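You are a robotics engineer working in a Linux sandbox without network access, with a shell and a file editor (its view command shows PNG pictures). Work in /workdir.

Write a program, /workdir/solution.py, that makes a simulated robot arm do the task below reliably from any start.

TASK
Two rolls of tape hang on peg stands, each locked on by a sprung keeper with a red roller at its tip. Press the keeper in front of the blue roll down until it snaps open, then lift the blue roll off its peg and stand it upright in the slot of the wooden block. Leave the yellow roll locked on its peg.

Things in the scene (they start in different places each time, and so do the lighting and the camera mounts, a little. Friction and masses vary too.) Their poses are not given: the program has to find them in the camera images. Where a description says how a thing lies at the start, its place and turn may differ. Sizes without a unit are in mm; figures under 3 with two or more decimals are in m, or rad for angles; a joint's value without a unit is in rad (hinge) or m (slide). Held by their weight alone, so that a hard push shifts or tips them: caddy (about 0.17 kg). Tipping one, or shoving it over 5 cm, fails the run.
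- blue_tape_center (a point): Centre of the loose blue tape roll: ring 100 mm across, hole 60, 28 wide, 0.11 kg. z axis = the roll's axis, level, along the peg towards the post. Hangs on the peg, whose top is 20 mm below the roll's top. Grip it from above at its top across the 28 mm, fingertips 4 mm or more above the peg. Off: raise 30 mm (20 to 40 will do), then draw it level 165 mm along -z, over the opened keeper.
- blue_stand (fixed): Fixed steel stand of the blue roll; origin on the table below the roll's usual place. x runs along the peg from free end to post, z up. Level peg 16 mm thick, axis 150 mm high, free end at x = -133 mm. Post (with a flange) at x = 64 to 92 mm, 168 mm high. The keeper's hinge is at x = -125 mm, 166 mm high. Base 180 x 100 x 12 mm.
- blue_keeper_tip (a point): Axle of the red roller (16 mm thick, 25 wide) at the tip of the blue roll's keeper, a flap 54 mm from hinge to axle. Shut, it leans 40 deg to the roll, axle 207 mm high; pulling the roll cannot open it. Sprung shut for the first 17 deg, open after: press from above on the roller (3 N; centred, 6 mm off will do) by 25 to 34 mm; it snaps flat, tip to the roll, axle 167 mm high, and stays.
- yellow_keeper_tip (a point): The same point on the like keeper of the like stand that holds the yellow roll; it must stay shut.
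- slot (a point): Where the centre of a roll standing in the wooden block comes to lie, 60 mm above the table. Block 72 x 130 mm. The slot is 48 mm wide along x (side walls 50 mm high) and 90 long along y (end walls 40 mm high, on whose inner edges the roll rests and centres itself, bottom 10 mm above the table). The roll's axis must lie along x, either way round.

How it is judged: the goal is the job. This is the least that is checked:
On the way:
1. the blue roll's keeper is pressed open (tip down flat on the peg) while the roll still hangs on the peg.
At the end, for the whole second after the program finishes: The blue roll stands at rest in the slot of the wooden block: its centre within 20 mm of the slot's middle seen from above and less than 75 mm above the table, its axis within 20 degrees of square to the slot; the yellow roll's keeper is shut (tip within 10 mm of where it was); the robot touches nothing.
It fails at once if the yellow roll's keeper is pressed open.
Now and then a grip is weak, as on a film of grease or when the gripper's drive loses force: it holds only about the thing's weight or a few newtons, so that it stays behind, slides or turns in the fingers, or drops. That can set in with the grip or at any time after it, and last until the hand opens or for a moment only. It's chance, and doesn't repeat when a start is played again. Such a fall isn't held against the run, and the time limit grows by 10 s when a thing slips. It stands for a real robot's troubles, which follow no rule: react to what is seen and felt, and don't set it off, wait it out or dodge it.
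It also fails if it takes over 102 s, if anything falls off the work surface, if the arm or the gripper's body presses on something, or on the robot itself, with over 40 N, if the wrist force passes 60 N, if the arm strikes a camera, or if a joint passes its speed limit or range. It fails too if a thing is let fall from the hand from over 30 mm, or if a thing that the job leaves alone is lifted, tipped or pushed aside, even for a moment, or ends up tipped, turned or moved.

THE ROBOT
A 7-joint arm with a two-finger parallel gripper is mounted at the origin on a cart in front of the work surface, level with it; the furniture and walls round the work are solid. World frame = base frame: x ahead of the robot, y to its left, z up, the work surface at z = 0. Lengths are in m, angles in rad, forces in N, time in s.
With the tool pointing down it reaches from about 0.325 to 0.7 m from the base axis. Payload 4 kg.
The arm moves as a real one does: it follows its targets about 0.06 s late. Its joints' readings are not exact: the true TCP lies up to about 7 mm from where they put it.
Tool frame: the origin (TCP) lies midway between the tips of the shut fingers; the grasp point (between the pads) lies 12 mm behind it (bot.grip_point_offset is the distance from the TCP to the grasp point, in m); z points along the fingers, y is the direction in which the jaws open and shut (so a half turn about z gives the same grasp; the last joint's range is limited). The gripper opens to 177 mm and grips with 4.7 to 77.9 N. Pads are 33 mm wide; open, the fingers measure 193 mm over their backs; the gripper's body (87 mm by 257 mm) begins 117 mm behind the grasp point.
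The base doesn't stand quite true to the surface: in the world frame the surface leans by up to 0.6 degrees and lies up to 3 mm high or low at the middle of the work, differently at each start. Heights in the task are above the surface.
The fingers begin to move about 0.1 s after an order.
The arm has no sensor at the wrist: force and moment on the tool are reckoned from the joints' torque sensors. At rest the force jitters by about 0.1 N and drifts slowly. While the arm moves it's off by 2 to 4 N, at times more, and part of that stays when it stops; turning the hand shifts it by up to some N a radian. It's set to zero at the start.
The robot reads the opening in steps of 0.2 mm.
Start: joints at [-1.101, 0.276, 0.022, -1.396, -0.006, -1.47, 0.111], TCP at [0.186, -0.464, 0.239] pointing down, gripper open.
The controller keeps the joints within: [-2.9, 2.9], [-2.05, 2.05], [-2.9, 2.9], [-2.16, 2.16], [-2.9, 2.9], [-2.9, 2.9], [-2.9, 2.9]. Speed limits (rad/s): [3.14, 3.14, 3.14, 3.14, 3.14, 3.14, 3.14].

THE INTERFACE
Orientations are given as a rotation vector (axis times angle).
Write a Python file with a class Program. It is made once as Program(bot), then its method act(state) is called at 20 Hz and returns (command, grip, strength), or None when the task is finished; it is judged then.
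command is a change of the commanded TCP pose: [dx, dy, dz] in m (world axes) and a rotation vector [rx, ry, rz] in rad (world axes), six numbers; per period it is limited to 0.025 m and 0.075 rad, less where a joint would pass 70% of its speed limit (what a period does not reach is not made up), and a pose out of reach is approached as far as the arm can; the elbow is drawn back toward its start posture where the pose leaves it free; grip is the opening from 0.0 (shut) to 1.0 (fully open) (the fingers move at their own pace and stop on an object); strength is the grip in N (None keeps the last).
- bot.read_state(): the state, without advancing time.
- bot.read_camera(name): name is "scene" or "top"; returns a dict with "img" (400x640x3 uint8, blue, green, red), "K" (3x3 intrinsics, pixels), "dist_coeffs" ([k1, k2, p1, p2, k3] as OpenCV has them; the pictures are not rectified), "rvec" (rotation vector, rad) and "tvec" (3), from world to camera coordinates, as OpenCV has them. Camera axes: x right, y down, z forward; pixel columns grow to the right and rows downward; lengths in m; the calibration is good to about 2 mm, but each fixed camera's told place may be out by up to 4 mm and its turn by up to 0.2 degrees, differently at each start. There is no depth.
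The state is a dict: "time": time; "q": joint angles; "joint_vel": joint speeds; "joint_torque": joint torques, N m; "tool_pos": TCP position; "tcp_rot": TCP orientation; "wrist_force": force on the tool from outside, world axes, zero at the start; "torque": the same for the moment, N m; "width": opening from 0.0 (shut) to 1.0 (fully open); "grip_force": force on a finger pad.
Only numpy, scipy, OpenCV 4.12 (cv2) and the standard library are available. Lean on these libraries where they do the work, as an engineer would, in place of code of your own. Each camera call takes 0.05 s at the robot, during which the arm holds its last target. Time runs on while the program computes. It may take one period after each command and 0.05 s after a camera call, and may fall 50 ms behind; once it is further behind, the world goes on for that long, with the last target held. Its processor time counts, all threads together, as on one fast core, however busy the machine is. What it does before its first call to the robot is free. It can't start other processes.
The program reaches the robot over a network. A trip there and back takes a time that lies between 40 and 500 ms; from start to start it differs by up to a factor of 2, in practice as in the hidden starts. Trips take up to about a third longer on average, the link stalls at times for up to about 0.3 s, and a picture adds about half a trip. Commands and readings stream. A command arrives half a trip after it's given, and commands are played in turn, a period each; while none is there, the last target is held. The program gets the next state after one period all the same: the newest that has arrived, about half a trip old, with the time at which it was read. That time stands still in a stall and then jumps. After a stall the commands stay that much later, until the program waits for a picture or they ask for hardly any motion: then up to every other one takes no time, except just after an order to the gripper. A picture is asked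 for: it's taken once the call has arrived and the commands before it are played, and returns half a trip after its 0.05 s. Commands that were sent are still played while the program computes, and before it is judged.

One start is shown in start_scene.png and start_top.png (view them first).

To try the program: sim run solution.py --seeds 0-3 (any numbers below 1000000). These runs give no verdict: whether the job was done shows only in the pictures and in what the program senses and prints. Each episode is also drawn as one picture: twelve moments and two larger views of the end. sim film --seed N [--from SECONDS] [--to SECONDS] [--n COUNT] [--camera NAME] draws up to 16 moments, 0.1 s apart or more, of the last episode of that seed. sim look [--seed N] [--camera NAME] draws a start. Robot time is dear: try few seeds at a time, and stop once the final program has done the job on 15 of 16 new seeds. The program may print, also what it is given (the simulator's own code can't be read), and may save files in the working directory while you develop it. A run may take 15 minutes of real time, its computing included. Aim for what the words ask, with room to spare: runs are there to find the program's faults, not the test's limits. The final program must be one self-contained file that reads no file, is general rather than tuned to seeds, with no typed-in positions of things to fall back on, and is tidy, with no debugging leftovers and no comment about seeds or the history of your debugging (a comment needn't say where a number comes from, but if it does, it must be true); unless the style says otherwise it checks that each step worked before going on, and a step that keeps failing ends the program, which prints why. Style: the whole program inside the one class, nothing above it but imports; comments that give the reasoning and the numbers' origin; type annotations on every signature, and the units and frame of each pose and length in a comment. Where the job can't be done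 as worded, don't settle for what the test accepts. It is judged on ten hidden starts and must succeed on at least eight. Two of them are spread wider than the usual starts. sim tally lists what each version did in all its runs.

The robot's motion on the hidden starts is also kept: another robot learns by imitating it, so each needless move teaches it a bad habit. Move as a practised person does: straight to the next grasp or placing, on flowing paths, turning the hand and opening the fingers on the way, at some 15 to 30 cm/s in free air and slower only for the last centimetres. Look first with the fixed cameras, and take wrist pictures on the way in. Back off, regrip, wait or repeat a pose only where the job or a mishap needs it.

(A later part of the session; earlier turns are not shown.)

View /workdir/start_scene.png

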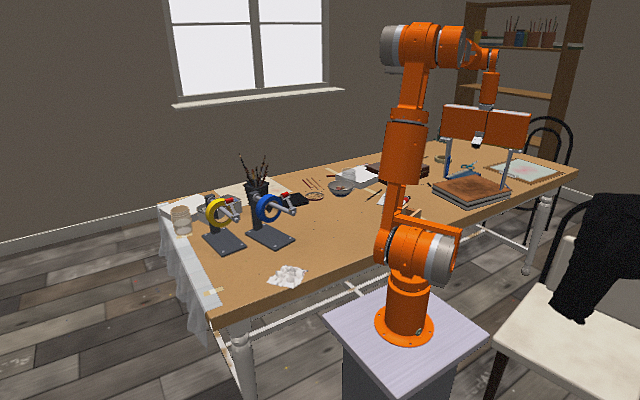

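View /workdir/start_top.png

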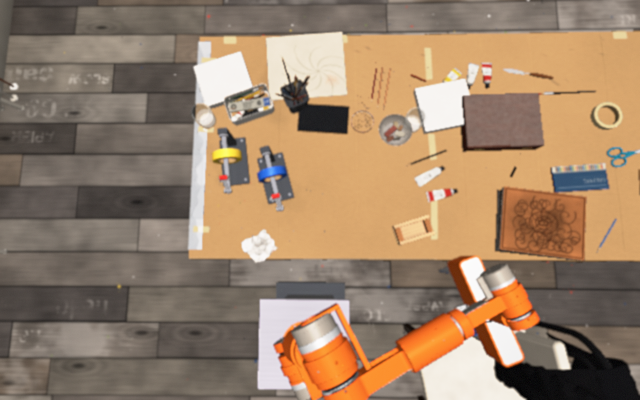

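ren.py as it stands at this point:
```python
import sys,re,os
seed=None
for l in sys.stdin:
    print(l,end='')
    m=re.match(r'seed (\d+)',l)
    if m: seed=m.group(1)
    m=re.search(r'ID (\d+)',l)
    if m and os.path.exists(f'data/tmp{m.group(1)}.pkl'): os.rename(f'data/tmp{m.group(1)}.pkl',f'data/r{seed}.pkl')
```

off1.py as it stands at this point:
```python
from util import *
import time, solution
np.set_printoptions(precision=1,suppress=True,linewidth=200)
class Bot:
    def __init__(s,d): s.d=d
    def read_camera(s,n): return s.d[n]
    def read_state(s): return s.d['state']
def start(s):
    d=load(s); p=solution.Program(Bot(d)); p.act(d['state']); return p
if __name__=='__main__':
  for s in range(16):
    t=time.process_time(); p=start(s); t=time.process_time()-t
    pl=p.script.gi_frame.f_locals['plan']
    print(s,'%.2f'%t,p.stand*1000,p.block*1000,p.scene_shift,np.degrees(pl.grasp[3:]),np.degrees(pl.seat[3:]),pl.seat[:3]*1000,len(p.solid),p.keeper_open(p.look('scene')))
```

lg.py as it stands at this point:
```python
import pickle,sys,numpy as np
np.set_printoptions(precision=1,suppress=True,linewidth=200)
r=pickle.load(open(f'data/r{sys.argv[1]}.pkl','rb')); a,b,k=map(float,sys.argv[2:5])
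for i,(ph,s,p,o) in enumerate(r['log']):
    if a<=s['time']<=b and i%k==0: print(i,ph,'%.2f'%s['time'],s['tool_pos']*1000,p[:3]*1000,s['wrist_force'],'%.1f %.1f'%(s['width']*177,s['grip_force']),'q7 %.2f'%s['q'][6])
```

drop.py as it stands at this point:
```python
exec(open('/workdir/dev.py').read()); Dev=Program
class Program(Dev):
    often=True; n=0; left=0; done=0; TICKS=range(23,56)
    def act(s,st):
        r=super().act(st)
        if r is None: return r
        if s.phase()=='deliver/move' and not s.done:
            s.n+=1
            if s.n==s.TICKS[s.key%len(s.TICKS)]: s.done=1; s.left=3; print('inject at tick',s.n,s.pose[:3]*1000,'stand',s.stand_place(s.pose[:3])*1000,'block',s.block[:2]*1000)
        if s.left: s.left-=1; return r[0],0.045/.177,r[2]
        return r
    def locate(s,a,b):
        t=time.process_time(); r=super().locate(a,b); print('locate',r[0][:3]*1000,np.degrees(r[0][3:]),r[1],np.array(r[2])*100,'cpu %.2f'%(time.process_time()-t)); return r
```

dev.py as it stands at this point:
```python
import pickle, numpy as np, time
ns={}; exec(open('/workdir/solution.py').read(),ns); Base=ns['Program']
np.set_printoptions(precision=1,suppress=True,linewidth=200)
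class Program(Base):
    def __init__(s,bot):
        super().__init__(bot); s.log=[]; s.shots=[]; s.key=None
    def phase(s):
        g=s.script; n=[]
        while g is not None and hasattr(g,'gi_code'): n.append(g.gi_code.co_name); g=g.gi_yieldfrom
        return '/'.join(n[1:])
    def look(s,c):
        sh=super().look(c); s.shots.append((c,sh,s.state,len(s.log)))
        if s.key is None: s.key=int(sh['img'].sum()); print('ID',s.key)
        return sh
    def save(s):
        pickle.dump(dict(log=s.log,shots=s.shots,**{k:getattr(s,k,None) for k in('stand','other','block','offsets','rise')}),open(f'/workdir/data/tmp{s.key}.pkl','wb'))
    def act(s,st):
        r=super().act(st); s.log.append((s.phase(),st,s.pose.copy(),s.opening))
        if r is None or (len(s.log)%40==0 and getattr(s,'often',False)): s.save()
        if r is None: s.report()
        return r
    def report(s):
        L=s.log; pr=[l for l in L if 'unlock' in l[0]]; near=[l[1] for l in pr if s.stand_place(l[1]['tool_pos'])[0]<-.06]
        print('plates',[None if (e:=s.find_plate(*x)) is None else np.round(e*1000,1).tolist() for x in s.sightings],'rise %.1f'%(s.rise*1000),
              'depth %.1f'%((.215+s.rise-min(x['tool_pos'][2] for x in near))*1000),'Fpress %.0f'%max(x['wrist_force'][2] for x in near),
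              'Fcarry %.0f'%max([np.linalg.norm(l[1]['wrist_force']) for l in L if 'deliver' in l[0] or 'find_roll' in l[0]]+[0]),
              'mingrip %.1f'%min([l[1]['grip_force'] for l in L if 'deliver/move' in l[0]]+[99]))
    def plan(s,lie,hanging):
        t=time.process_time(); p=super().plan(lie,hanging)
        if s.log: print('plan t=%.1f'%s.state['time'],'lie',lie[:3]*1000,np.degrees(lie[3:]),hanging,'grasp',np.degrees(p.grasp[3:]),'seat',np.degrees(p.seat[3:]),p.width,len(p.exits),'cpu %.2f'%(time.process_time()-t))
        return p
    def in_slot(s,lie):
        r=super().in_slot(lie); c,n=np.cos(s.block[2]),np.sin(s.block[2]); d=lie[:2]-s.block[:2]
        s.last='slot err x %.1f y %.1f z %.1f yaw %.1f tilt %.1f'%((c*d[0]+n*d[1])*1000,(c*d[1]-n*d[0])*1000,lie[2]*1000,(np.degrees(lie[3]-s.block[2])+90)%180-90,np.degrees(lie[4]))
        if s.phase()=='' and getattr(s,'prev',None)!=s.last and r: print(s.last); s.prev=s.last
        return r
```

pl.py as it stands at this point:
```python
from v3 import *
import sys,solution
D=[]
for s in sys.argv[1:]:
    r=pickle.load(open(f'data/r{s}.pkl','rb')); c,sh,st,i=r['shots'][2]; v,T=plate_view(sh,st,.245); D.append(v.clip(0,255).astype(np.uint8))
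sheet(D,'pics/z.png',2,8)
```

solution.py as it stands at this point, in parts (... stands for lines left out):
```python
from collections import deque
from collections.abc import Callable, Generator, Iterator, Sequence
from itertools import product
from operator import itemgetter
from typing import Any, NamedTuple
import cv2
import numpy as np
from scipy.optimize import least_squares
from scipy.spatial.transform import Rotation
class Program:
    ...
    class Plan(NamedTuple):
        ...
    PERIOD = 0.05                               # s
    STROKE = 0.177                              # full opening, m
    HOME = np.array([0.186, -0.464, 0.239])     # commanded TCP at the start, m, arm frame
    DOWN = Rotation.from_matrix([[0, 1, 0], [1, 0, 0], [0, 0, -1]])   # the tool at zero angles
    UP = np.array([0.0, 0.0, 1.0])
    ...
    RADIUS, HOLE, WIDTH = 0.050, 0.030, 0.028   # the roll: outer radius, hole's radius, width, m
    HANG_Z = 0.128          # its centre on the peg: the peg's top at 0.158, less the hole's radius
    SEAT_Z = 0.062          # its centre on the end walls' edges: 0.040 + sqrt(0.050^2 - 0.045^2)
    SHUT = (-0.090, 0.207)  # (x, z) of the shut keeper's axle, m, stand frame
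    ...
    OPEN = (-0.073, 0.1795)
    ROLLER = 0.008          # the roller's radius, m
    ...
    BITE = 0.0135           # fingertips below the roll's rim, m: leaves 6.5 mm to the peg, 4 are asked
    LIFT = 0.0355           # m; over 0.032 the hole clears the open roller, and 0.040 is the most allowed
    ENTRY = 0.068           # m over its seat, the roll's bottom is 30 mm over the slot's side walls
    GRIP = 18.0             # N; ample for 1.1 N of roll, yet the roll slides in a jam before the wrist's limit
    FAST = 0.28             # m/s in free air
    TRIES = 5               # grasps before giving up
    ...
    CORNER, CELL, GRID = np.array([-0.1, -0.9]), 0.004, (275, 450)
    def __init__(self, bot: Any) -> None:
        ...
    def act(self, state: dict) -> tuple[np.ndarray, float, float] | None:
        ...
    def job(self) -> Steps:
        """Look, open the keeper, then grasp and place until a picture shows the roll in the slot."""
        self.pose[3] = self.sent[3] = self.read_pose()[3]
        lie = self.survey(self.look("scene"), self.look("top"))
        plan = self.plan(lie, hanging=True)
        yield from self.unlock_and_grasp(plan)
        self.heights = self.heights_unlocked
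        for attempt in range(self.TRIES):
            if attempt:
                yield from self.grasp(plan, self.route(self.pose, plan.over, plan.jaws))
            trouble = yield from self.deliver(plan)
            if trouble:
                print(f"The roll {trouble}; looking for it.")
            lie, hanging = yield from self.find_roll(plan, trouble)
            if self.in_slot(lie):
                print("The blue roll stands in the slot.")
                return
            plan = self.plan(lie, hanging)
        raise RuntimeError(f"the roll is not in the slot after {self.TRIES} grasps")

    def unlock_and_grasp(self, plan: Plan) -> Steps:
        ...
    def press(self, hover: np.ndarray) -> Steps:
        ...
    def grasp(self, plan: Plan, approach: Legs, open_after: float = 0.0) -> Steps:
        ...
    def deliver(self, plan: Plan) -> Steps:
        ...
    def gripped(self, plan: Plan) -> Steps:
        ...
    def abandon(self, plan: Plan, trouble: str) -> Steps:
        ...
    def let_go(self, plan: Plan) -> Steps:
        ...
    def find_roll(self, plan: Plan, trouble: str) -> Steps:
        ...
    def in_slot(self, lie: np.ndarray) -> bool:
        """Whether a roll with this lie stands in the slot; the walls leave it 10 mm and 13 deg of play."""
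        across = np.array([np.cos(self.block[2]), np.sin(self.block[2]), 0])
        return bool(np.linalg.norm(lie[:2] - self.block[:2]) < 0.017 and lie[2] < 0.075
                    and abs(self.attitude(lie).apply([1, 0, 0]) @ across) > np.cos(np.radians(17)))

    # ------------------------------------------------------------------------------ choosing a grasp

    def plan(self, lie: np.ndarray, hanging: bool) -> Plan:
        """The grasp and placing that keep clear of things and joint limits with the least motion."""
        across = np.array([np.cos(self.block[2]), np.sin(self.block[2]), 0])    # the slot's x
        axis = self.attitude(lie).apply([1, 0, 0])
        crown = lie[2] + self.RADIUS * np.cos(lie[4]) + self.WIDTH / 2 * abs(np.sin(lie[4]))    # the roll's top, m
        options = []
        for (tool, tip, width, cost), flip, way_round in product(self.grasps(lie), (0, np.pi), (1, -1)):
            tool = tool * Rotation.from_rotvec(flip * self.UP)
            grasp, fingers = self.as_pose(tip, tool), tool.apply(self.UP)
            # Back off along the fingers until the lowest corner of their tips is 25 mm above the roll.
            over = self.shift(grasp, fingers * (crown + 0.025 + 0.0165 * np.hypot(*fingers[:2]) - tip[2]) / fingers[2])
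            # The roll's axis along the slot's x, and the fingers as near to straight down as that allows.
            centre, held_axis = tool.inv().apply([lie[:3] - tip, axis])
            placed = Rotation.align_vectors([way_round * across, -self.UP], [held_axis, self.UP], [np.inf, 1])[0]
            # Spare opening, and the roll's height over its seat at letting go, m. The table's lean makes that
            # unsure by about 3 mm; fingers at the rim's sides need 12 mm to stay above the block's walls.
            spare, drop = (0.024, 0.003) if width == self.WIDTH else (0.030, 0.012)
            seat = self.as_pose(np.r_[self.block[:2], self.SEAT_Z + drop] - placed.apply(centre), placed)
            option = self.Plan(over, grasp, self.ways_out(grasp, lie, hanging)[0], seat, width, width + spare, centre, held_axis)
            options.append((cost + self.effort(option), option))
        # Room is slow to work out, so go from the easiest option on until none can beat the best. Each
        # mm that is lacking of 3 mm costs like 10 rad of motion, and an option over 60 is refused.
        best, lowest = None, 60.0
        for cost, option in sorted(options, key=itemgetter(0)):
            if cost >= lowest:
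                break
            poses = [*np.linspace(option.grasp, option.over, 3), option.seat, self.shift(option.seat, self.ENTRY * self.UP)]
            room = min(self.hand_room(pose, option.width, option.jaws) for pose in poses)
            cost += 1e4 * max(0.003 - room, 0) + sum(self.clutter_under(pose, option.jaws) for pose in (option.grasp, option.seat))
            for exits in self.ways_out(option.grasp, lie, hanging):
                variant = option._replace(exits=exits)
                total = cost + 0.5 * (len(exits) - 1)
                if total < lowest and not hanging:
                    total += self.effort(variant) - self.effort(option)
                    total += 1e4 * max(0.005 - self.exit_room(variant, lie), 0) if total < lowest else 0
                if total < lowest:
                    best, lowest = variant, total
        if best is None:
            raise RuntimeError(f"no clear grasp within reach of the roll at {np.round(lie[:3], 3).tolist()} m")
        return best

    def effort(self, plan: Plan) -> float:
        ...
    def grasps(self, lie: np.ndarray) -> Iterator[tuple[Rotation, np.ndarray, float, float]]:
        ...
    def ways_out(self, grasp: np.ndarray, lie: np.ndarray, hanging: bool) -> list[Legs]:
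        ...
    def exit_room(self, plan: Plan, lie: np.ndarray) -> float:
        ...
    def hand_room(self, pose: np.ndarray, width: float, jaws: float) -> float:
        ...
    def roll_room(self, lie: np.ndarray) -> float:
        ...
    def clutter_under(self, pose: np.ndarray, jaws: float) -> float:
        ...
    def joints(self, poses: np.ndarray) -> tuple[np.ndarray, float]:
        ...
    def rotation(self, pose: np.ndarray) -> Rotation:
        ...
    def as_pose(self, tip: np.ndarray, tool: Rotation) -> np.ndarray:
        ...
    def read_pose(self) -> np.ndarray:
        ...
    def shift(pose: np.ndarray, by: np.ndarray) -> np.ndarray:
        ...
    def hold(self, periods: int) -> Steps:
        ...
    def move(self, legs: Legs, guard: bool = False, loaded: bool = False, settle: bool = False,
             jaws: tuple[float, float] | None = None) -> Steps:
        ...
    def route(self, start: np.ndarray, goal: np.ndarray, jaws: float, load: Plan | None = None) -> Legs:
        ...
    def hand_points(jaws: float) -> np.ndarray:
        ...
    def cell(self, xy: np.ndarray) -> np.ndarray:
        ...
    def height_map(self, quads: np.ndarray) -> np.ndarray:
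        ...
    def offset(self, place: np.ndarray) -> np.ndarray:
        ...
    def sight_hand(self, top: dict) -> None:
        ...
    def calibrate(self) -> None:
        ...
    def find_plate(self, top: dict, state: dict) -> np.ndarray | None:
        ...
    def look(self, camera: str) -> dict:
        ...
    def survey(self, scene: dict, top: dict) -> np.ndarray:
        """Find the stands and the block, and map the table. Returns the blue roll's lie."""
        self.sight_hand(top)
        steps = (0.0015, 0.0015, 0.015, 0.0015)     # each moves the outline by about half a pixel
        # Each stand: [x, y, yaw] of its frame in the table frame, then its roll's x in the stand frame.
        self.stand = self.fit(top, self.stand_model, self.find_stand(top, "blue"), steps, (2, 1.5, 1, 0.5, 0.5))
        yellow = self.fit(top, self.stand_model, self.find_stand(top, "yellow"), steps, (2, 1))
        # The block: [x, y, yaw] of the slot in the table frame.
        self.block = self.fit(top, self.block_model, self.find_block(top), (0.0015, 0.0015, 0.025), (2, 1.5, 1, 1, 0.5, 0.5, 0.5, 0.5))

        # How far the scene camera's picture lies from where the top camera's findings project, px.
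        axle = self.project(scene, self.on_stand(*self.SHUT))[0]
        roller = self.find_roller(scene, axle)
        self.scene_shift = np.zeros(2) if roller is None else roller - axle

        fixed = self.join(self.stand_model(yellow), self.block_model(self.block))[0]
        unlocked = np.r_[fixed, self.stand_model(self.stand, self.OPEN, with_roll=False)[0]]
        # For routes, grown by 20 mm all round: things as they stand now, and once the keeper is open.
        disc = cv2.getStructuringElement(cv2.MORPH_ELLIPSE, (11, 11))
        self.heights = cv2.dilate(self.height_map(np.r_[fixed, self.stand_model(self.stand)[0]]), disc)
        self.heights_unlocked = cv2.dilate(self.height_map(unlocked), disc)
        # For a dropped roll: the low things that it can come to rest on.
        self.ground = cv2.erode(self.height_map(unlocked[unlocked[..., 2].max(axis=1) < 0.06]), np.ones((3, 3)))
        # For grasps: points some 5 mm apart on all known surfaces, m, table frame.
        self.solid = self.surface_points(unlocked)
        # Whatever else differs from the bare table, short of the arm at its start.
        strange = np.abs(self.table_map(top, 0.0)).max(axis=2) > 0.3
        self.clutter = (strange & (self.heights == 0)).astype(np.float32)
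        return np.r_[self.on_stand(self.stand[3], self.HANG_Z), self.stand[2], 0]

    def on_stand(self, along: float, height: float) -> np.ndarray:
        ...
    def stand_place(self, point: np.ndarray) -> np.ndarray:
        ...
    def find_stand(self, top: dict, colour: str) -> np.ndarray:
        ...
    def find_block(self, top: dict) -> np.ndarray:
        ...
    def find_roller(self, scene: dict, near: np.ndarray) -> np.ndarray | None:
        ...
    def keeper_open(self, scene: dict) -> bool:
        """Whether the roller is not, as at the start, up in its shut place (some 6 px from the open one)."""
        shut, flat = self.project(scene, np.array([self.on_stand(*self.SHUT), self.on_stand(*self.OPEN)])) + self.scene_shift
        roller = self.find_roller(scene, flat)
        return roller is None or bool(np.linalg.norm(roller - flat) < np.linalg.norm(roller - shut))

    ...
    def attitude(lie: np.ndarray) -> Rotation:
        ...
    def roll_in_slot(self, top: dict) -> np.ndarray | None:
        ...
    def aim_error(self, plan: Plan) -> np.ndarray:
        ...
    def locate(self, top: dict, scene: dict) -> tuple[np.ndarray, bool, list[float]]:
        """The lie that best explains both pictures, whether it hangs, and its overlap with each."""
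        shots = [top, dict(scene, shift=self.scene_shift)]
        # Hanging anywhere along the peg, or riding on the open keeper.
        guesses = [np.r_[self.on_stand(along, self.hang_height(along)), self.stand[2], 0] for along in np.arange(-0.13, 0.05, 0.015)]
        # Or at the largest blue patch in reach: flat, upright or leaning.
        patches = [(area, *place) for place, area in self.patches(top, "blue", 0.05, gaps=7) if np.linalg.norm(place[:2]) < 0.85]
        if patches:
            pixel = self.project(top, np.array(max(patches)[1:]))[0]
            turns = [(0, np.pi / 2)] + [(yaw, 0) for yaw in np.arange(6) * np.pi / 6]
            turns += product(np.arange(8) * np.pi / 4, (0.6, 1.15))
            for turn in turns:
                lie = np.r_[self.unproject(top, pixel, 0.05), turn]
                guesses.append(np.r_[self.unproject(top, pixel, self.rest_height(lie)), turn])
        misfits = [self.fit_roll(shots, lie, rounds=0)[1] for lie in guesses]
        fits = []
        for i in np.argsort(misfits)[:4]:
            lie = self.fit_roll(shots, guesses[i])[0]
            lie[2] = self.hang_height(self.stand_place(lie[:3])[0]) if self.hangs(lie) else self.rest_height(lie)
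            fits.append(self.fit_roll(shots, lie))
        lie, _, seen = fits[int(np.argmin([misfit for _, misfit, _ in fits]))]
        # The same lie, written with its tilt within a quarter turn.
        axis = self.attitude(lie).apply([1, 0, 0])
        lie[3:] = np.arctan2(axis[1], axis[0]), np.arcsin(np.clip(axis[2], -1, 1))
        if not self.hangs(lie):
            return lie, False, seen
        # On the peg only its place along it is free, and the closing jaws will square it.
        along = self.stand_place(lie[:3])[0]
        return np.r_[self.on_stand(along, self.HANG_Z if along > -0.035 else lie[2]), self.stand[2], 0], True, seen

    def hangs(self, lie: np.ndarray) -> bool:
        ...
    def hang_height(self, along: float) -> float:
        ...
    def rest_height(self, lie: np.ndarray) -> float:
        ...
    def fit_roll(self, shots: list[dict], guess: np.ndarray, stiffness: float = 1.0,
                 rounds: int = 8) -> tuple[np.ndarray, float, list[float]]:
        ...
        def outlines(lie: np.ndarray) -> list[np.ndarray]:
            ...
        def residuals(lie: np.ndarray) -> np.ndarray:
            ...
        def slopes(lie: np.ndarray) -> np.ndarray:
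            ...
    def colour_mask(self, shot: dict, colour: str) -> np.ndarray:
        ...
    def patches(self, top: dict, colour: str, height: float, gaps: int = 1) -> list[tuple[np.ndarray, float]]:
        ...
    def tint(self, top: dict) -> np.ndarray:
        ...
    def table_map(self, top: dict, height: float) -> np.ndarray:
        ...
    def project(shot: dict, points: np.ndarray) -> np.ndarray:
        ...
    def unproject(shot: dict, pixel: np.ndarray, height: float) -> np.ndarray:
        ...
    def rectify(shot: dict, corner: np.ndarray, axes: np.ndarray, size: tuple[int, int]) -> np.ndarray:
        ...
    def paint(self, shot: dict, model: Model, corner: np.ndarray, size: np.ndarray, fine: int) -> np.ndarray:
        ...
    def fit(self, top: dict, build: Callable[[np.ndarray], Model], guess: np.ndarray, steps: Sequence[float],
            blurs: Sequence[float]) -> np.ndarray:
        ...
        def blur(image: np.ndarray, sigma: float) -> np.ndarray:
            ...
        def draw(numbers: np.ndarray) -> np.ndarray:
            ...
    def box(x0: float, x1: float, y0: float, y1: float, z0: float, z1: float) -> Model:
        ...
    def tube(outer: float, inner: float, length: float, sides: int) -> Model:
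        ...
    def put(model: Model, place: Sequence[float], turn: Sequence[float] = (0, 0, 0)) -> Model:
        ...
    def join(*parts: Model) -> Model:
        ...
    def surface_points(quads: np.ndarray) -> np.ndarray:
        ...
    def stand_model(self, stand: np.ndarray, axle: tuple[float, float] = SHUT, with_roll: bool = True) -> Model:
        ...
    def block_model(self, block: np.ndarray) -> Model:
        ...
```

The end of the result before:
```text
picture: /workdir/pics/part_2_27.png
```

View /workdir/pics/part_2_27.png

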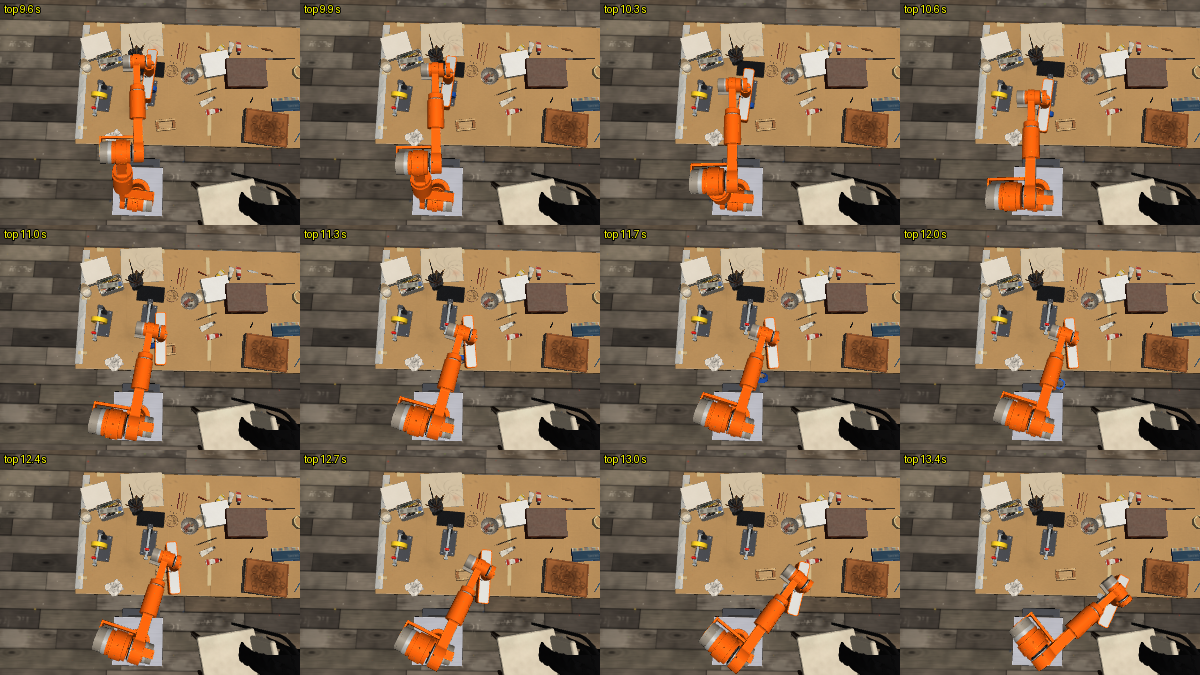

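```bash
cd /workdir; cat > fa.py <<'E'
exec(open('/workdir/dev.py').read()); Dev=Program
class Program(Dev):
    often=True; np_=0; weak=True
    def press(s,h):
        s.np_+=1
        if s.np_==1:
            yield from s.move([(s.shift(h,-.03*s.UP),.05)]); return True
        return (yield from super().press(h))
    def act(s,st):
        if s.weak and 'gripped' in s.phase():
            if 'let_go' in s.phase(): s.weak=False
            else: st=dict(st,grip_force=2.)
        return super().act(st)
    def plan(s,l,h):
        p=super().plan(l,h); return p._replace(seat=s.shift(p.seat,.014*np.array([np.cos(s.block[2]),np.sin(s.block[2]),0])))
E
cat > fb.py <<'E'
exec(open('/workdir/dev.py').read()); Dev=Program
class Program(Dev):
    often=True
    def plan(s,l,h):
        s.LIFT=.0355 if s.log else .021
        p=super().plan(l,h); return p._replace(seat=s.shift(p.seat,-.013*np.array([np.cos(s.block[2]),np.sin(s.block[2]),0])))
E
sim run fa.py --seeds 30 | python3 ren.py; sim run fb.py --seeds 31 | python3 ren.py; sed -i 's/TICKS=range(23,56)/TICKS=range(23,29)/' drop.py; sim run drop.py --seeds 32-35 | python3 ren.py | grep -v drawn
```

```text
seed 30: stopped at 0.92 s: the program stopped with an error, or used up its computing time (0.92 s)
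  peaks (forces smoothed over 0.04 s; joint_speed as a share of its limit): {'wrist_N': 0.58, 'joint_speed': 0.0}
  printed:
    Traceback (most recent call last):
      File "/workdir/fa.py", line 13, in act
        return super().act(st)
               ~~~~~~~~~~~^^^^
      File "<string>", line 18, in act
      File "<string>", line 99, in act
      File "<string>", line 117, in job
    TypeError: Program.plan() got an unexpected keyword argument 'hanging'
    ID 74219314
1 run
seed 31: stopped at 1.07 s: the program stopped with an error, or used up its computing time (1.07 s)
  peaks (forces smoothed over 0.04 s; joint_speed as a share of its limit): {'wrist_N': 0.21, 'joint_speed': 0.0}
  printed:
    Traceback (most recent call last):
      File "<string>", line 18, in act
      File "<string>", line 99, in act
      File "<string>", line 117, in job
    TypeError: Program.plan() got an unexpected keyword argument 'hanging'
    ID 77321002
1 run
seed 32: ran (38.24 s, 1.95 s of it while the program computed)
  peaks (forces smoothed over 0.04 s; joint_speed as a share of its limit): {'wrist_N': 19.39, 'joint_speed': 0.4}
  printed:
    ID 82381816
    inject at tick 27 [444.3  73.  200. ] stand [-136.2   -0.   200. ] block [ 459.6 -223.2]
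    The roll slipped out of the fingers; looking for it.
    locate [500.9 108.   22.4] [-172.4   81.3] False [67.7 84.9] cpu 0.46
    plan t=16.7 lie [500.9 108.   22.4] [-172.4   81.3] False grasp [ 37.9  -7.5 -62.4] seat [-85.6  -0.   32. ] 0.1 2 cpu 1.18
    slot err x -4.8 y -0.2 z 62.0 yaw 1.4 tilt 0.2
    The blue roll stands in the slot.
    plates [[-4.2, 6.7], [-0.9, 7.0]] rise 2.4 depth 34.3 Fpress 18 Fcarry 13 mingrip 0.0
seed 33: ran (28.03 s, 1.02 s of it while the program computed)
  peaks (forces smoothed over 0.04 s; joint_speed as a share of its limit): {'wrist_N': 25.2, 'joint_speed': 0.29}
  printed:
    ID 79577064
    The grip is weak; gripping again.
    inject at tick 23 [465.  -95.9 200. ] stand [-99.   0. 200.] block [ 391.6 -285.8]
    The roll slipped out of the fingers; looking for it.
    locate [443.8 -96.3 140.8] [1.1 0. ] True [84.5 79.3] cpu 0.39
    plan t=15.8 lie [443.8 -96.3 140.8] [1.1 0. ] True grasp [-178.9    0.   -45.8] seat [-184.5    0.     0. ] 0.028 2 cpu 0.11
    slot err x -5.8 y 0.2 z 62.0 yaw 0.4 tilt 0.3
    The blue roll stands in the slot.
    plates [[-6.3, 0.9], [-4.5, -2.0]] rise -2.0 depth 32.9 Fpress 26 Fcarry 5 mingrip 0.0
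seed 34: ran (31.65 s, 1.36 s of it while the program computed)
  peaks (forces smoothed over 0.04 s; joint_speed as a share of its limit): {'wrist_N': 19.6, 'joint_speed': 0.31}
  printed:
    ID 81176942
    The roll slipped out of the fingers; looking for it.
    locate [636.6 222.2 128. ] [5. 0.] True [56.2 64.3] cpu 0.44
    plan t=13.1 lie [636.6 222.2 128. ] [5. 0.] True grasp [-175.    0.    0.] seat [-198.9    0.     0. ] 0.028 2 cpu 0.03
    inject at tick 25 [636.6 222.2 167.8] stand [ 12.    0.  167.8] block [ 398.  -255.6]
    The roll slipped out of the fingers; looking for it.
    locate [646.2 223.  128. ] [5. 0.] True [58.1 66.5] cpu 0.44
    plan t=19.4 lie [646.2 223.  128. ] [5. 0.] True grasp [-175.    0.    0.] seat [-198.9    0.     0. ] 0.028 2 cpu 0.03
    slot err x 1.9 y -0.1 z 62.0 yaw 0.6 tilt 0.3
    The blue roll stands in the slot.
    plates [[-5.2, 0.3], [-4.8, -9.3]] rise -2.6 depth 33.5 Fpress 19 Fcarry 6 mingrip 0.0
seed 35: ran (31.6 s, 1.17 s of it while the program computed)
  peaks (forces smoothed over 0.04 s; joint_speed as a share of its limit): {'wrist_N': 26.63, 'joint_speed': 0.27}
  printed:
    ID 82905380
    inject at tick 25 [412.2 -65.2 200. ] stand [-115.8   -0.   200. ] block [ 386.8 -342.7]
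    The roll slipped out of the fingers; looking for it.
    locate [365.4 -50.5  13. ] [ 1.9 89. ] False [83.9 83.9] cpu 0.43
    plan t=14.9 lie [365.4 -50.5  13. ] [ 1.9 89. ] False grasp [-188.1   -1.   -44.8] seat [-262.    0.   45.] 0.1 2 cpu 0.36
    slot err x -0.8 y 1.2 z 62.0 yaw 0.5 tilt 0.2
    The blue roll stands in the slot.
    plates [[-5.7, 0.5], [-4.1, -2.1]] rise 0.4 depth 34.3 Fpress 27 Fcarry 6 mingrip 0.0
4 run
```

```bash
cd /workdir; python3 - <<'E'
s=open('solution.py').read()
def rep(a,b):
    global s
    assert s.count(a)==1,(s.count(a),a); s=s.replace(a,b)
rep('''        shots = [top, dict(scene, shift=self.scene_shift)]
''','''        # The cameras disagree by a few px. The first scene picture, of a roll whose lie is known, tells by how much.
        first, known = self.first_view
        apparent = self.fit_roll([first], known)[0]
        shots = [top, dict(scene, shift=(self.project(first, apparent[:3]) - self.project(first, known[:3]))[0])]
''')
rep('''        return np.r_[self.on_stand(self.stand[3], self.HANG_Z), self.stand[2], 0]
''','''        lie = np.r_[self.on_stand(self.stand[3], self.HANG_Z), self.stand[2], 0]
        self.first_view = scene, lie
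        return lie
''')
s=s.replace("scene_shift","roller_shift")
rep("# How far the scene camera's picture lies from where the top camera's findings project, px.","# How far from its projected place the scene camera shows the shut roller, px.")
rep("plan = self.plan(lie, hanging=True)","plan = self.plan(lie, True, 0.024)")
rep("plan = self.plan(lie, hanging)\n","plan = self.plan(lie, hanging, 0.036)   # wider jaws, as the roll's place is less sure now\n")
rep('''lie: np.ndarray, hanging: bool) -> Plan:
        """The grasp and placing that keep clear of things and joint limits with the least motion."""''','''lie: np.ndarray, hanging: bool, spare: float) -> Plan:
        """The grasp and placing that keep clear of things and joint limits with the least motion.

        The jaws are to open `spare` m wider than the roll.
        """''')
rep('''            # Spare opening, and the roll's height over its seat at letting go, m. The table's lean makes that
            # unsure by about 3 mm; fingers at the rim's sides need 12 mm to stay above the block's walls.
            spare, drop = (0.024, 0.003) if width == self.WIDTH else (0.030, 0.012)
''','''            # The roll's height over its seat at letting go, m. The table's lean makes the seat's height
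            # unsure by about 3 mm; fingers at the rim's sides need 12 mm to stay above the block's walls.
            drop = 0.003 if width == self.WIDTH else 0.012
''')
open('solution.py','w').write(s)
s=open('dev.py').read().replace("def plan(s,lie,hanging)","def plan(s,lie,hanging,sp)").replace("super().plan(lie,hanging)","super().plan(lie,hanging,sp)"); open('dev.py','w').write(s)
E
sed -i 's/def plan(s,l,h)/def plan(s,l,h,sp)/; s/super().plan(l,h)/super().plan(l,h,sp)/' fa.py fb.py
cat > off7.py <<'E'
from off1 import *
for s in (34,16,22,33):
    r=pickle.load(open(f'data/r{s}.pkl','rb')); S=[x[1] for x in r['shots']]
    for sh in S: sh.pop('blue',0)
    p=solution.Program(None); p.state=r['shots'][1][2]; p.sent[3]=p.read_pose()[3]; p.survey(S[0],S[1]); print(s,'start',p.stand[3]*1000)
    for i in range(4,len(S)-1):
        if r['shots'][i][0]=='scene':
            l,h,seen=p.locate(S[i+1],S[i]); print('  ',p.stand_place(l[:3])*1000,h,seen)
E
python3 off7.py; sim run fa.py --seeds 30 | python3 ren.py; sim run fb.py --seeds 31 | python3 ren.py
```

```text
34 start 3.9535330021309467
   [ 11.5  -0.  128. ] True [0.5622904896736145, 0.6451214551925659]
   [ 19.4  -0.  128. ] True [0.5687099099159241, 0.6681051850318909]
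16 start 1.8386308465983596
   [ -2.3   0.  128. ] True [0.0, 0.710097074508667]
22 start 1.3233824388637718
   [-117.7   -0.   143.1] True [0.8343434929847717, 0.8132579326629639]
33 start 0.9522038144078512
   [-120.5    0.   142.9] True [0.8390896320343018, 0.7961378693580627]
seed 30: ran (38.53 s, 1.65 s of it while the program computed)
  peaks (forces smoothed over 0.04 s; joint_speed as a share of its limit): {'wrist_N': 33.25, 'joint_speed': 0.37}
  printed:
    ID 74219314
    The keeper is still shut.
    The grip is weak; gripping again.
    The roll met a wall of the slot.
    Giving up: the blue roll is nowhere in view within the arm's reach.
    plates [[-6.1, 1.5], [-8.3, -7.7], [-8.0, -6.6]] rise -2.9 depth 33.8 Fpress 23 Fcarry 39 mingrip 18.0
seed 30 drawn, picture: /workdir/pics/film_45_30.png
1 run
seed 31: ran (35.43 s, 1.46 s of it while the program computed)
  peaks (forces smoothed over 0.04 s; joint_speed as a share of its limit): {'wrist_N': 54.45, 'joint_speed': 0.32}
  printed:
    ID 77321002
    The roll snagged and was put back; looking for it.
    plan t=20.6 lie [ 652.1 -314.8   15.1] [13.1 87.1] False grasp [-237.    -1.   -42.3] seat [-251.5    0.    45. ] 0.1 1 cpu 0.24
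    slot err x -2.1 y -0.7 z 62.0 yaw 1.2 tilt 0.3
    The blue roll stands in the slot.
    plates [[-2.2, 2.9], [-0.5, -1.6]] rise 0.6 depth 33.4 Fpress 25 Fcarry 53 mingrip 18.0
seed 31 drawn, picture: /workdir/pics/film_46_31.png
1 run
```

```bash
cd /workdir; python3 lg.py 30 18 27 2 | cut -d' ' -f2- | awk '{$NF="";print}'; echo; python3 lg.py 31 8 17 2 | cut -d' ' -f2-| awk '{$NF="";print}'
```

View /workdir/pics/film_45_30.png

```text
deliver/move 18.03 [349.2 91.5 189.8] [370.5 -31.4 182.3] [ 0.6 1.2 -1.6] 27.9 18.0 q7 
deliver/move 18.12 [352.2 68.2 188.4] [380.4 -57.5 180.3] [-0.4 3.1 -3.8] 27.9 18.0 q7 
deliver/move 18.12 [352.2 68.2 188.4] [390.4 -83.4 178.3] [-0.4 3.1 -3.8] 27.9 18.0 q7 
deliver/move 18.33 [364.4 7.8 183.2] [ 400. -108.7 176.4] [-1.5 1.5 -2.2] 27.9 18.0 q7 
deliver/move 18.44 [366.8 -3.5 182.5] [ 408.3 -132.1 174.7] [ 0. 3.2 -4.1] 27.9 18.0 q7 
deliver/move 18.53 [373.7 -7.1 181.2] [ 414.8 -152.9 173.1] [-0.6 4.6 -2.3] 27.9 18.0 q7 
deliver/move 18.65 [385.4 -41.2 179. ] [ 419.7 -170.6 171.8] [-3.4 3.2 -1.6] 27.9 18.0 q7 
deliver/move 18.75 [395.5 -68.6 177. ] [ 423. -185. 170.7] [-1.2 1.4 -3.5] 27.9 18.0 q7 
deliver/move 18.83 [403.9 -90. 175.3] [ 425.1 -195.5 168.6] [ 0.6 0.7 -2.7] 27.9 18.0 q7 
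deliver/move 18.91 [ 411.2 -108.8 173.9] [ 426.1 -201.1 163.5] [-0.4 1.6 -2.7] 27.9 18.0 q7 
deliver/move 19.01 [ 420.1 -132.3 172.2] [ 426.4 -202.9 155.5] [-1.8 1.4 -2.4] 27.9 18.0 q7 
deliver/move 19.15 [ 427.7 -161.7 170.4] [ 426.4 -203.1 147.5] [-0.1 0.7 -2.3] 27.9 18.0 q7 
deliver/move 19.25 [ 431.5 -177.5 169.3] [ 426.4 -203.1 141.1] [-0.8 0.2 -1.6] 27.9 18.0 q7 
deliver/move 19.36 [ 434. -190.4 167.5] [ 426.4 -203.1 135.9] [-1.4 0.8 -1.4] 27.9 18.0 q7 
deliver/move 19.45 [ 434. -196.8 163.4] [ 426.4 -203.1 130.9] [ 0.1 2.6 -2.8] 27.9 18.0 q7 
deliver/move 19.56 [ 437.3 -200.9 156.6] [ 426.4 -203.1 125.9] [ 0.5 1. -0.1] 27.9 18.0 q7 
deliver/move 19.65 [ 436.6 -200.8 148. ] [ 426.4 -203.1 120.9] [-0.6 0.5 -4.1] 27.9 18.0 q7 
deliver/move 19.75 [ 436.1 -200.4 140.3] [ 426.4 -203.1 115.9] [ 1. 1.4 -1.4] 27.9 18.0 q7 
deliver/move 19.84 [ 435.9 -200.2 134.8] [ 426.4 -203.1 110.9] [-1.2 0.5 -1.2] 27.9 18.0 q7 
deliver/move 19.94 [ 435.5 -201.8 132.6] [ 426.4 -203.1 108.6] [-3.5 2.9 19.8] 27.9 18.0 q7 
deliver/move 20.05 [ 434.6 -206.1 130.4] [ 426.4 -203.1 110.4] [-4.5 4.2 31.5] 27.9 18.0 q7 
deliver/move 20.14 [ 434.4 -207.7 127. ] [ 426.4 -203.1 116.4] [-6.6 4.7 33.5] 27.9 18.0 q7 
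deliver/move 20.24 [ 433.7 -207.1 121.6] [ 426.4 -203.1 126.6] [-5.4 3.3 34.2] 28.3 18.0 q7 
deliver/move 20.35 [ 433.1 -208. 116.1] [ 426.4 -203.1 138.5] [-5.2 3.2 29.6] 28.5 18.0 q7 
deliver/move 20.45 [ 432.6 -208.1 111.8] [ 426.4 -203.1 150.4] [-5.2 1.5 30.8] 28.6 18.0 q7 
deliver/move 20.55 [ 432.9 -208.2 111.6] [ 426.4 -203.1 160.8] [-7. 2.6 33. ] 28.6 18.0 q7 
deliver/move 20.65 [ 432.6 -207.2 112.1] [ 426.4 -203.1 167.1] [-1.4 -1.7 7.3] 28.6 18.0 q7 
deliver/move 20.74 [ 433.5 -199.6 114.9] [ 426.4 -203.1 169.3] [-1.6 -0.7 -5. ] 28.5 18.0 q7 
deliver/move 20.83 [ 434.2 -198.4 125.6] [ 426.4 -203.1 169.5] [ 0. 1.4 -2.6] 28.5 18.0 q7 
deliver/move 20.94 [ 434.6 -200.8 139.9] [ 426.4 -203.1 169.5] [-1.5 1.7 -3.6] 28.5 18.0 q7 
deliver/move 21.06 [ 434.6 -201.7 153.7] [ 426.4 -203.1 169.5] [-1.1 1.3 -2. ] 28.5 18.0 q7 
deliver/move 21.15 [ 434.9 -201.6 161.4] [ 426.4 -203.1 169.5] [-0.4 1. -0.9] 28.5 18.0 q7 
deliver/move 21.25 [ 435. -201.4 165.1] [ 426.9 -203.2 169.5] [-1.7 0.3 -2.2] 28.5 18.0 q7 
deliver/move 21.36 [ 435. -201.3 165.8] [ 429. -203.8 168.5] [-2. -0.2 -2.3] 28.5 18.0 q7 
deliver/move 21.42 [ 435.2 -201.3 166. ] [ 431.9 -204.6 164.7] [-1.6 -0.8 -2.1] 28.5 18.0 q7 
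deliver/move 21.55 [ 435.7 -201.4 166.4] [ 433.8 -205.2 157.4] [-2.4 0.6 -2.8] 28.5 18.0 q7 
deliver/move 21.62 [ 435.9 -201.5 166.6] [ 434.1 -205.3 149.1] [-1.5 1.2 -3.1] 28.5 18.0 q7 
deliver/move 21.75 [ 436.3 -201.6 166.8] [ 434.1 -205.3 142.4] [ 0.4 1. -2.8] 28.5 18.0 q7 
deliver/move 21.84 [ 436.6 -201.6 166.7] [ 434.1 -205.3 137. ] [-0. 1.4 -2.8] 28.5 18.0 q7 
deliver/move 21.95 [ 437.5 -201.8 164. ] [ 434.1 -205.3 132. ] [ 0. 2.7 -1.6] 28.5 18.0 q7 
deliver/move 22.05 [ 441.5 -202.9 158.7] [ 434.1 -205.3 127. ] [-1.5 2. 1.4] 28.5 18.0 q7 
deliver/move 22.13 [ 444.6 -203.9 151.7] [ 434.1 -205.3 122. ] [ 0. 2.5 -0.9] 28.5 18.0 q7 
deliver/move 22.23 [ 443.6 -203.6 143.7] [ 434.1 -205.3 117. ] [-1.1 -0.1 -1.2] 28.5 18.0 q7 
deliver/move 22.35 [ 443.2 -203.5 135.7] [ 434.1 -205.3 112. ] [-1.2 1.8 -1.9] 28.5 18.0 q7 
deliver/move 22.45 [ 443.1 -203.5 130.5] [ 434.1 -205.3 107.2] [-1.2 -0.4 -2.5] 28.5 18.0 q7 
deliver/move 22.54 [ 443. -203.5 125.8] [ 434.1 -205.3 103.6] [-0.9 0.1 -1.7] 28.5 18.0 q7 
deliver/move 22.64 [ 442.9 -203.5 120.7] [ 434.1 -205.3 101.9] [-0.1 0. -1.8] 28.5 18.0 q7 
deliver/move 22.76 [ 442.8 -203.4 114.8] [ 434.1 -205.3 101.5] [-1.3 0.6 -0.9] 28.5 18.0 q7 
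deliver/let_go/hold 22.85 [ 442.7 -203.8 112.2] [ 434.1 -205.3 101.5] [-3. 2.4 20.4] 28.6 18.0 q7 
deliver/let_go/hold 22.94 [ 444.1 -206. 111.3] [ 434.1 -205.3 101.5] [-2.1 1.4 33.6] 28.5 18.0 q7 
find_roll/move 23.02 [ 444.3 -208.1 109. ] [ 434.1 -205.3 101.6] [-1.8 3.6 30.6] 28.5 18.0 q7 
find_roll/move 23.16 [ 441.5 -213.1 105.5] [ 434.1 -205.3 103.9] [-4.5 -3.1 27.7] 28.3 18.1 q7 
find_roll/move 23.25 [ 441.4 -214.1 105. ] [ 434.1 -205.3 111.4] [-5.3 -4. 27.6] 28.3 18.2 q7 
find_roll/move 23.32 [ 441.3 -214.3 104.9] [ 434.1 -205.3 124.1] [-4.6 -4.3 27.7] 28.3 18.1 q7 
find_roll/move 23.45 [ 441.5 -207.7 99.8] [ 432.7 -207.2 138.3] [-3.3 -2.6 -4. ] 34.9 0.0 q7 
find_roll/move 23.55 [ 443.3 -202.4 98.3] [ 426.9 -215.4 150.6] [-0.9 0.6 -0.9] 49.0 0.0 q7 
find_roll/move 23.66 [ 442.4 -204.2 98.2] [ 415.3 -231.7 160.1] [-1.3 -0.4 -1.5] 51.8 0.0 q7 
find_roll/move 23.75 [ 440.2 -202.6 101.1] [ 400.4 -252.5 168. ] [-1. 0.9 -1.9] 52.0 0.0 q7 
find_roll/move 23.85 [ 440.8 -202.7 113.1] [ 385.7 -273.1 175.1] [-2. 1.7 -1.3] 52.0 0.0 q7 
find_roll/move 23.94 [ 441.8 -203.6 126.7] [ 372.4 -291.6 181.6] [-1.1 0.3 -1.5] 52.0 0.0 q7 
find_roll/move 24.05 [ 439.4 -207.1 141.2] [ 361. -307.6 187.2] [ 0.3 1.6 -0.8] 52.0 0.0 q7 
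find_roll/move 24.15 [ 429.5 -221.8 152.3] [ 351.5 -320.8 191.8] [ 1.1 1.8 -1.2] 52.0 0.0 q7 
find_roll/move 24.25 [ 414.6 -243.1 161. ] [ 344.1 -331.3 195.4] [-0. 2.7 -0.8] 52.0 0.0 q7 
find_roll/move 24.33 [ 401.5 -261.5 167.2] [ 338.8 -338.7 198. ] [0.5 2.3 0.4] 52.0 0.0 q7 
find_roll/move 24.46 [ 382.5 -288. 175.7] [ 335.8 -342.8 199.5] [ 0.2 0.9 -2.3] 52.0 0.0 q7 
find_roll/move 24.55 [ 371.5 -303.3 181.4] [ 334.9 -344.2 199.9] [-2.2 1.6 -1.5] 52.0 0.0 q7 
find_roll/move 24.63 [ 362.8 -315.5 186.3] [ 334.7 -344.3 200. ] [ 0.6 -0.1 -0.8] 52.0 0.0 q7 

deliver/move 8.38 [612.5 -18.5 164.3] [612.6 -19.8 164.6] [-0.2 1.3 -0.1] 27.9 18.0 q7 
deliver/move 8.47 [612.5 -18.5 164.3] [612.6 -19.8 166. ] [-0.2 1. 0.1] 27.9 18.0 q7 
deliver/move 8.58 [612.5 -18.5 164.3] [612.6 -19.8 170.4] [-0.6 1. 0.4] 27.9 18.0 q7 
deliver/move 8.68 [612.5 -18.5 164.3] [611.1 -20.3 177.3] [-1. 0.8 0.2] 27.9 18.0 q7 
deliver/move 8.78 [612.5 -18.5 164.3] [604.7 -22.5 182.8] [-1.5 0.9 -0.3] 27.9 18.0 q7 
deliver/move 8.84 [612.5 -18.5 164.3] [592.1 -26.7 185.1] [-1.4 0.8 -1.4] 27.9 18.0 q7 
deliver/move 8.89 [612.7 -18.4 164.5] [575.7 -32.2 185.5] [-2.1 0.4 -2.2] 27.9 18.0 q7 
deliver/move 8.89 [612.7 -18.4 164.5] [558.6 -38. 185.5] [-2.1 0.4 -2.2] 27.9 18.0 q7 
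deliver/move 9.19 [609.2 -19.4 177.3] [541.5 -43.7 185.5] [ 1.2 1.3 -1.1] 27.9 18.0 q7 
deliver/move 9.28 [607.9 -19.9 179.2] [524.5 -49.5 185.5] [-0.1 1.3 -1.1] 27.9 18.0 q7 
deliver/move 9.36 [608.8 -19.4 180.3] [507.4 -55.2 185.5] [ 3. 0.8 -2.8] 27.9 18.0 q7 
deliver/move 9.49 [593.8 -23.9 186. ] [490.4 -60.9 185.5] [ 1.1 1.1 -0.1] 27.9 18.0 q7 
deliver/move 9.59 [577.4 -29.5 186.9] [473.5 -67.1 185.9] [ 0.6 0.9 -2.6] 27.9 18.0 q7 
deliver/move 9.68 [565.8 -33.7 188.4] [458.6 -76.9 187.4] [9.9 2.7 0.8] 27.9 18.7 q7 
deliver/abandon/move 9.77 [561.6 -34.9 193.3] [459.1 -76.5 187.4] [14.5 6. 10.6] 27.9 18.0 q7 
deliver/abandon/move 9.88 [532.6 -46.7 191.6] [462.1 -74.4 187.1] [3.5 1.4 7.1] 27.9 18.0 q7 
deliver/abandon/move 9.94 [517.4 -50.3 189.1] [469.1 -70.2 186.5] [-0.9 -2.3 -1.8] 27.9 18.0 q7 
deliver/abandon/move 10.08 [493.1 -58.6 187.6] [479.3 -65.3 185.9] [-0.4 -0.2 -2.7] 27.9 18.0 q7 
deliver/abandon/move 10.18 [478.4 -64.1 188. ] [490.4 -61. 185.6] [ 0.5 0.4 -2.9] 27.9 18.0 q7 
deliver/abandon/move 10.29 [460. -74.2 189.9] [501.8 -57.1 185.5] [-8. 1.7 1.8] 27.9 18.0 q7 
deliver/abandon/move 10.38 [458.1 -81.6 190. ] [513.1 -53.3 185.5] [-0.4 -2.6 -3.6] 27.9 18.0 q7 
deliver/abandon/move 10.45 [459.6 -77. 189.3] [524.5 -49.4 185.5] [-0.3 -1.8 -0.7] 27.9 18.0 q7 
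deliver/abandon/move 10.57 [467.4 -68.4 187.2] [535.9 -45.6 185.5] [-2.1 -0.4 -1.5] 27.9 18.0 q7 
deliver/abandon/move 10.68 [479.5 -63.4 186.2] [547.3 -41.8 185.5] [-1.2 -0.4 -1.4] 27.9 18.0 q7 
deliver/abandon/move 10.79 [492.2 -58.9 185.7] [558.6 -38. 185.5] [-2.8 1. 0.6] 27.9 18.0 q7 
deliver/abandon/move 10.89 [504. -55.2 185.5] [570. -34.1 185.5] [-2.5 -0.8 -2.3] 27.9 18.0 q7 
deliver/abandon/move 10.99 [515.3 -51.4 185.4] [581.4 -30.3 185.3] [-2.4 -0.3 -2.1] 27.9 18.0 q7 
deliver/abandon/move 11.08 [518.1 -50. 184.2] [592.6 -26.6 184.3] [-14.9 0.4 1.2] 27.9 18.0 q7 
deliver/abandon/move 11.19 [520.5 -53.2 182.5] [602.6 -23.2 180.9] [-29.8 -3.6 6.3] 27.9 18.0 q7 
deliver/abandon/move 11.28 [523.7 -53.5 183.1] [609.3 -20.9 174.5] [-41.7 -3.4 19.7] 30.1 22.3 q7 
deliver/abandon/move 11.38 [537.3 -50.8 184.5] [612.1 -20. 168.2] [-34.8 -4.8 16.1] 56.2 18.7 q7 
deliver/abandon/move 11.48 [548.7 -48.6 184.8] [612.6 -19.8 165. ] [-36.7 -6.3 17.9] 77.8 19.3 q7 
deliver/abandon/move 11.55 [556.4 -46.3 185. ] [612.6 -19.8 164.5] [-34.9 -5.9 20. ] 93.1 19.6 q7 
deliver/abandon/let_go/hold 11.69 [572.6 -41.4 184.5] [612.6 -19.8 164.5] [-36.5 -3.3 21.7] 125.9 19.8 q7 
deliver/abandon/let_go/hold 11.76 [579.5 -39.3 182.5] [612.6 -19.8 164.5] [-34.8 -5.1 19.1] 142.6 19.2 q7 
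find_roll/move 11.89 [587.2 -36.8 174.7] [612.6 -19.8 165.3] [-32.9 -6.9 24. ] 166.1 17.8 q7 
find_roll/move 11.98 [588. -37. 170.5] [612.6 -19.8 169.9] [-34.5 -6.6 31.3] 172.0 18.0 q7 
find_roll/move 12.01 [588.7 -36.8 170.2] [612.6 -19.8 180.3] [-33.7 -7.4 32.3] 173.9 17.9 q7 
find_roll/move 12.18 [588.5 -36.3 169.4] [612.6 -19.8 194.1] [-42. -5.7 30. ] 174.2 21.9 q7 
find_roll/move 12.28 [588.4 -36.1 169.4] [612.6 -19.8 206.1] [-42.5 -6.3 30.6] 174.2 22.4 q7 
find_roll/move 12.34 [588.4 -36.1 169.4] [612.6 -19.8 212.6] [-42.3 -6.6 30.7] 174.2 22.5 q7 
find_roll/move 12.49 [588.4 -36.1 169.4] [612.6 -19.8 214.4] [-42.2 -6.2 30.1] 174.2 22.3 q7 
find_roll/move 12.59 [588.5 -36. 169.8] [612.5 -20. 214.5] [-41.1 -5.6 15.3] 174.0 21.3 q7 
find_roll/move 16.35 [613.1 -17.4 214.7] [610.3 -23.7 214.9] [-0.8 2.7 -1.4] 52.0 0.0 q7 
find_roll/move 16.46 [613.1 -17.4 214.7] [603.1 -35.7 216.3] [-0.8 2.5 -1.4] 52.0 0.0 q7 
find_roll/move 16.53 [613.1 -17.4 214.7] [591. -55.9 218.5] [-0.7 2.6 -1.3] 52.0 0.0 q7 
find_roll/move 16.65 [613. -17.3 214.7] [576.9 -79.6 220. ] [ 0.2 1.4 -1.5] 52.0 0.0 q7 
find_roll/move 16.75 [612. -18.4 215.8] [ 562.5 -103.6 220.1] [-1. 1. 0.4] 52.0 0.0 q7 
find_roll/move 16.83 [607.4 -24.9 216.8] [ 548.2 -127.6 219.1] [-1.7 -0.2 1.1] 52.0 0.0 q7 
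find_roll/move 16.91 [603.9 -31.8 216.8] [ 533.8 -151.6 217.9] [ 0.2 2.8 -1.5] 52.0 0.0 q7
```

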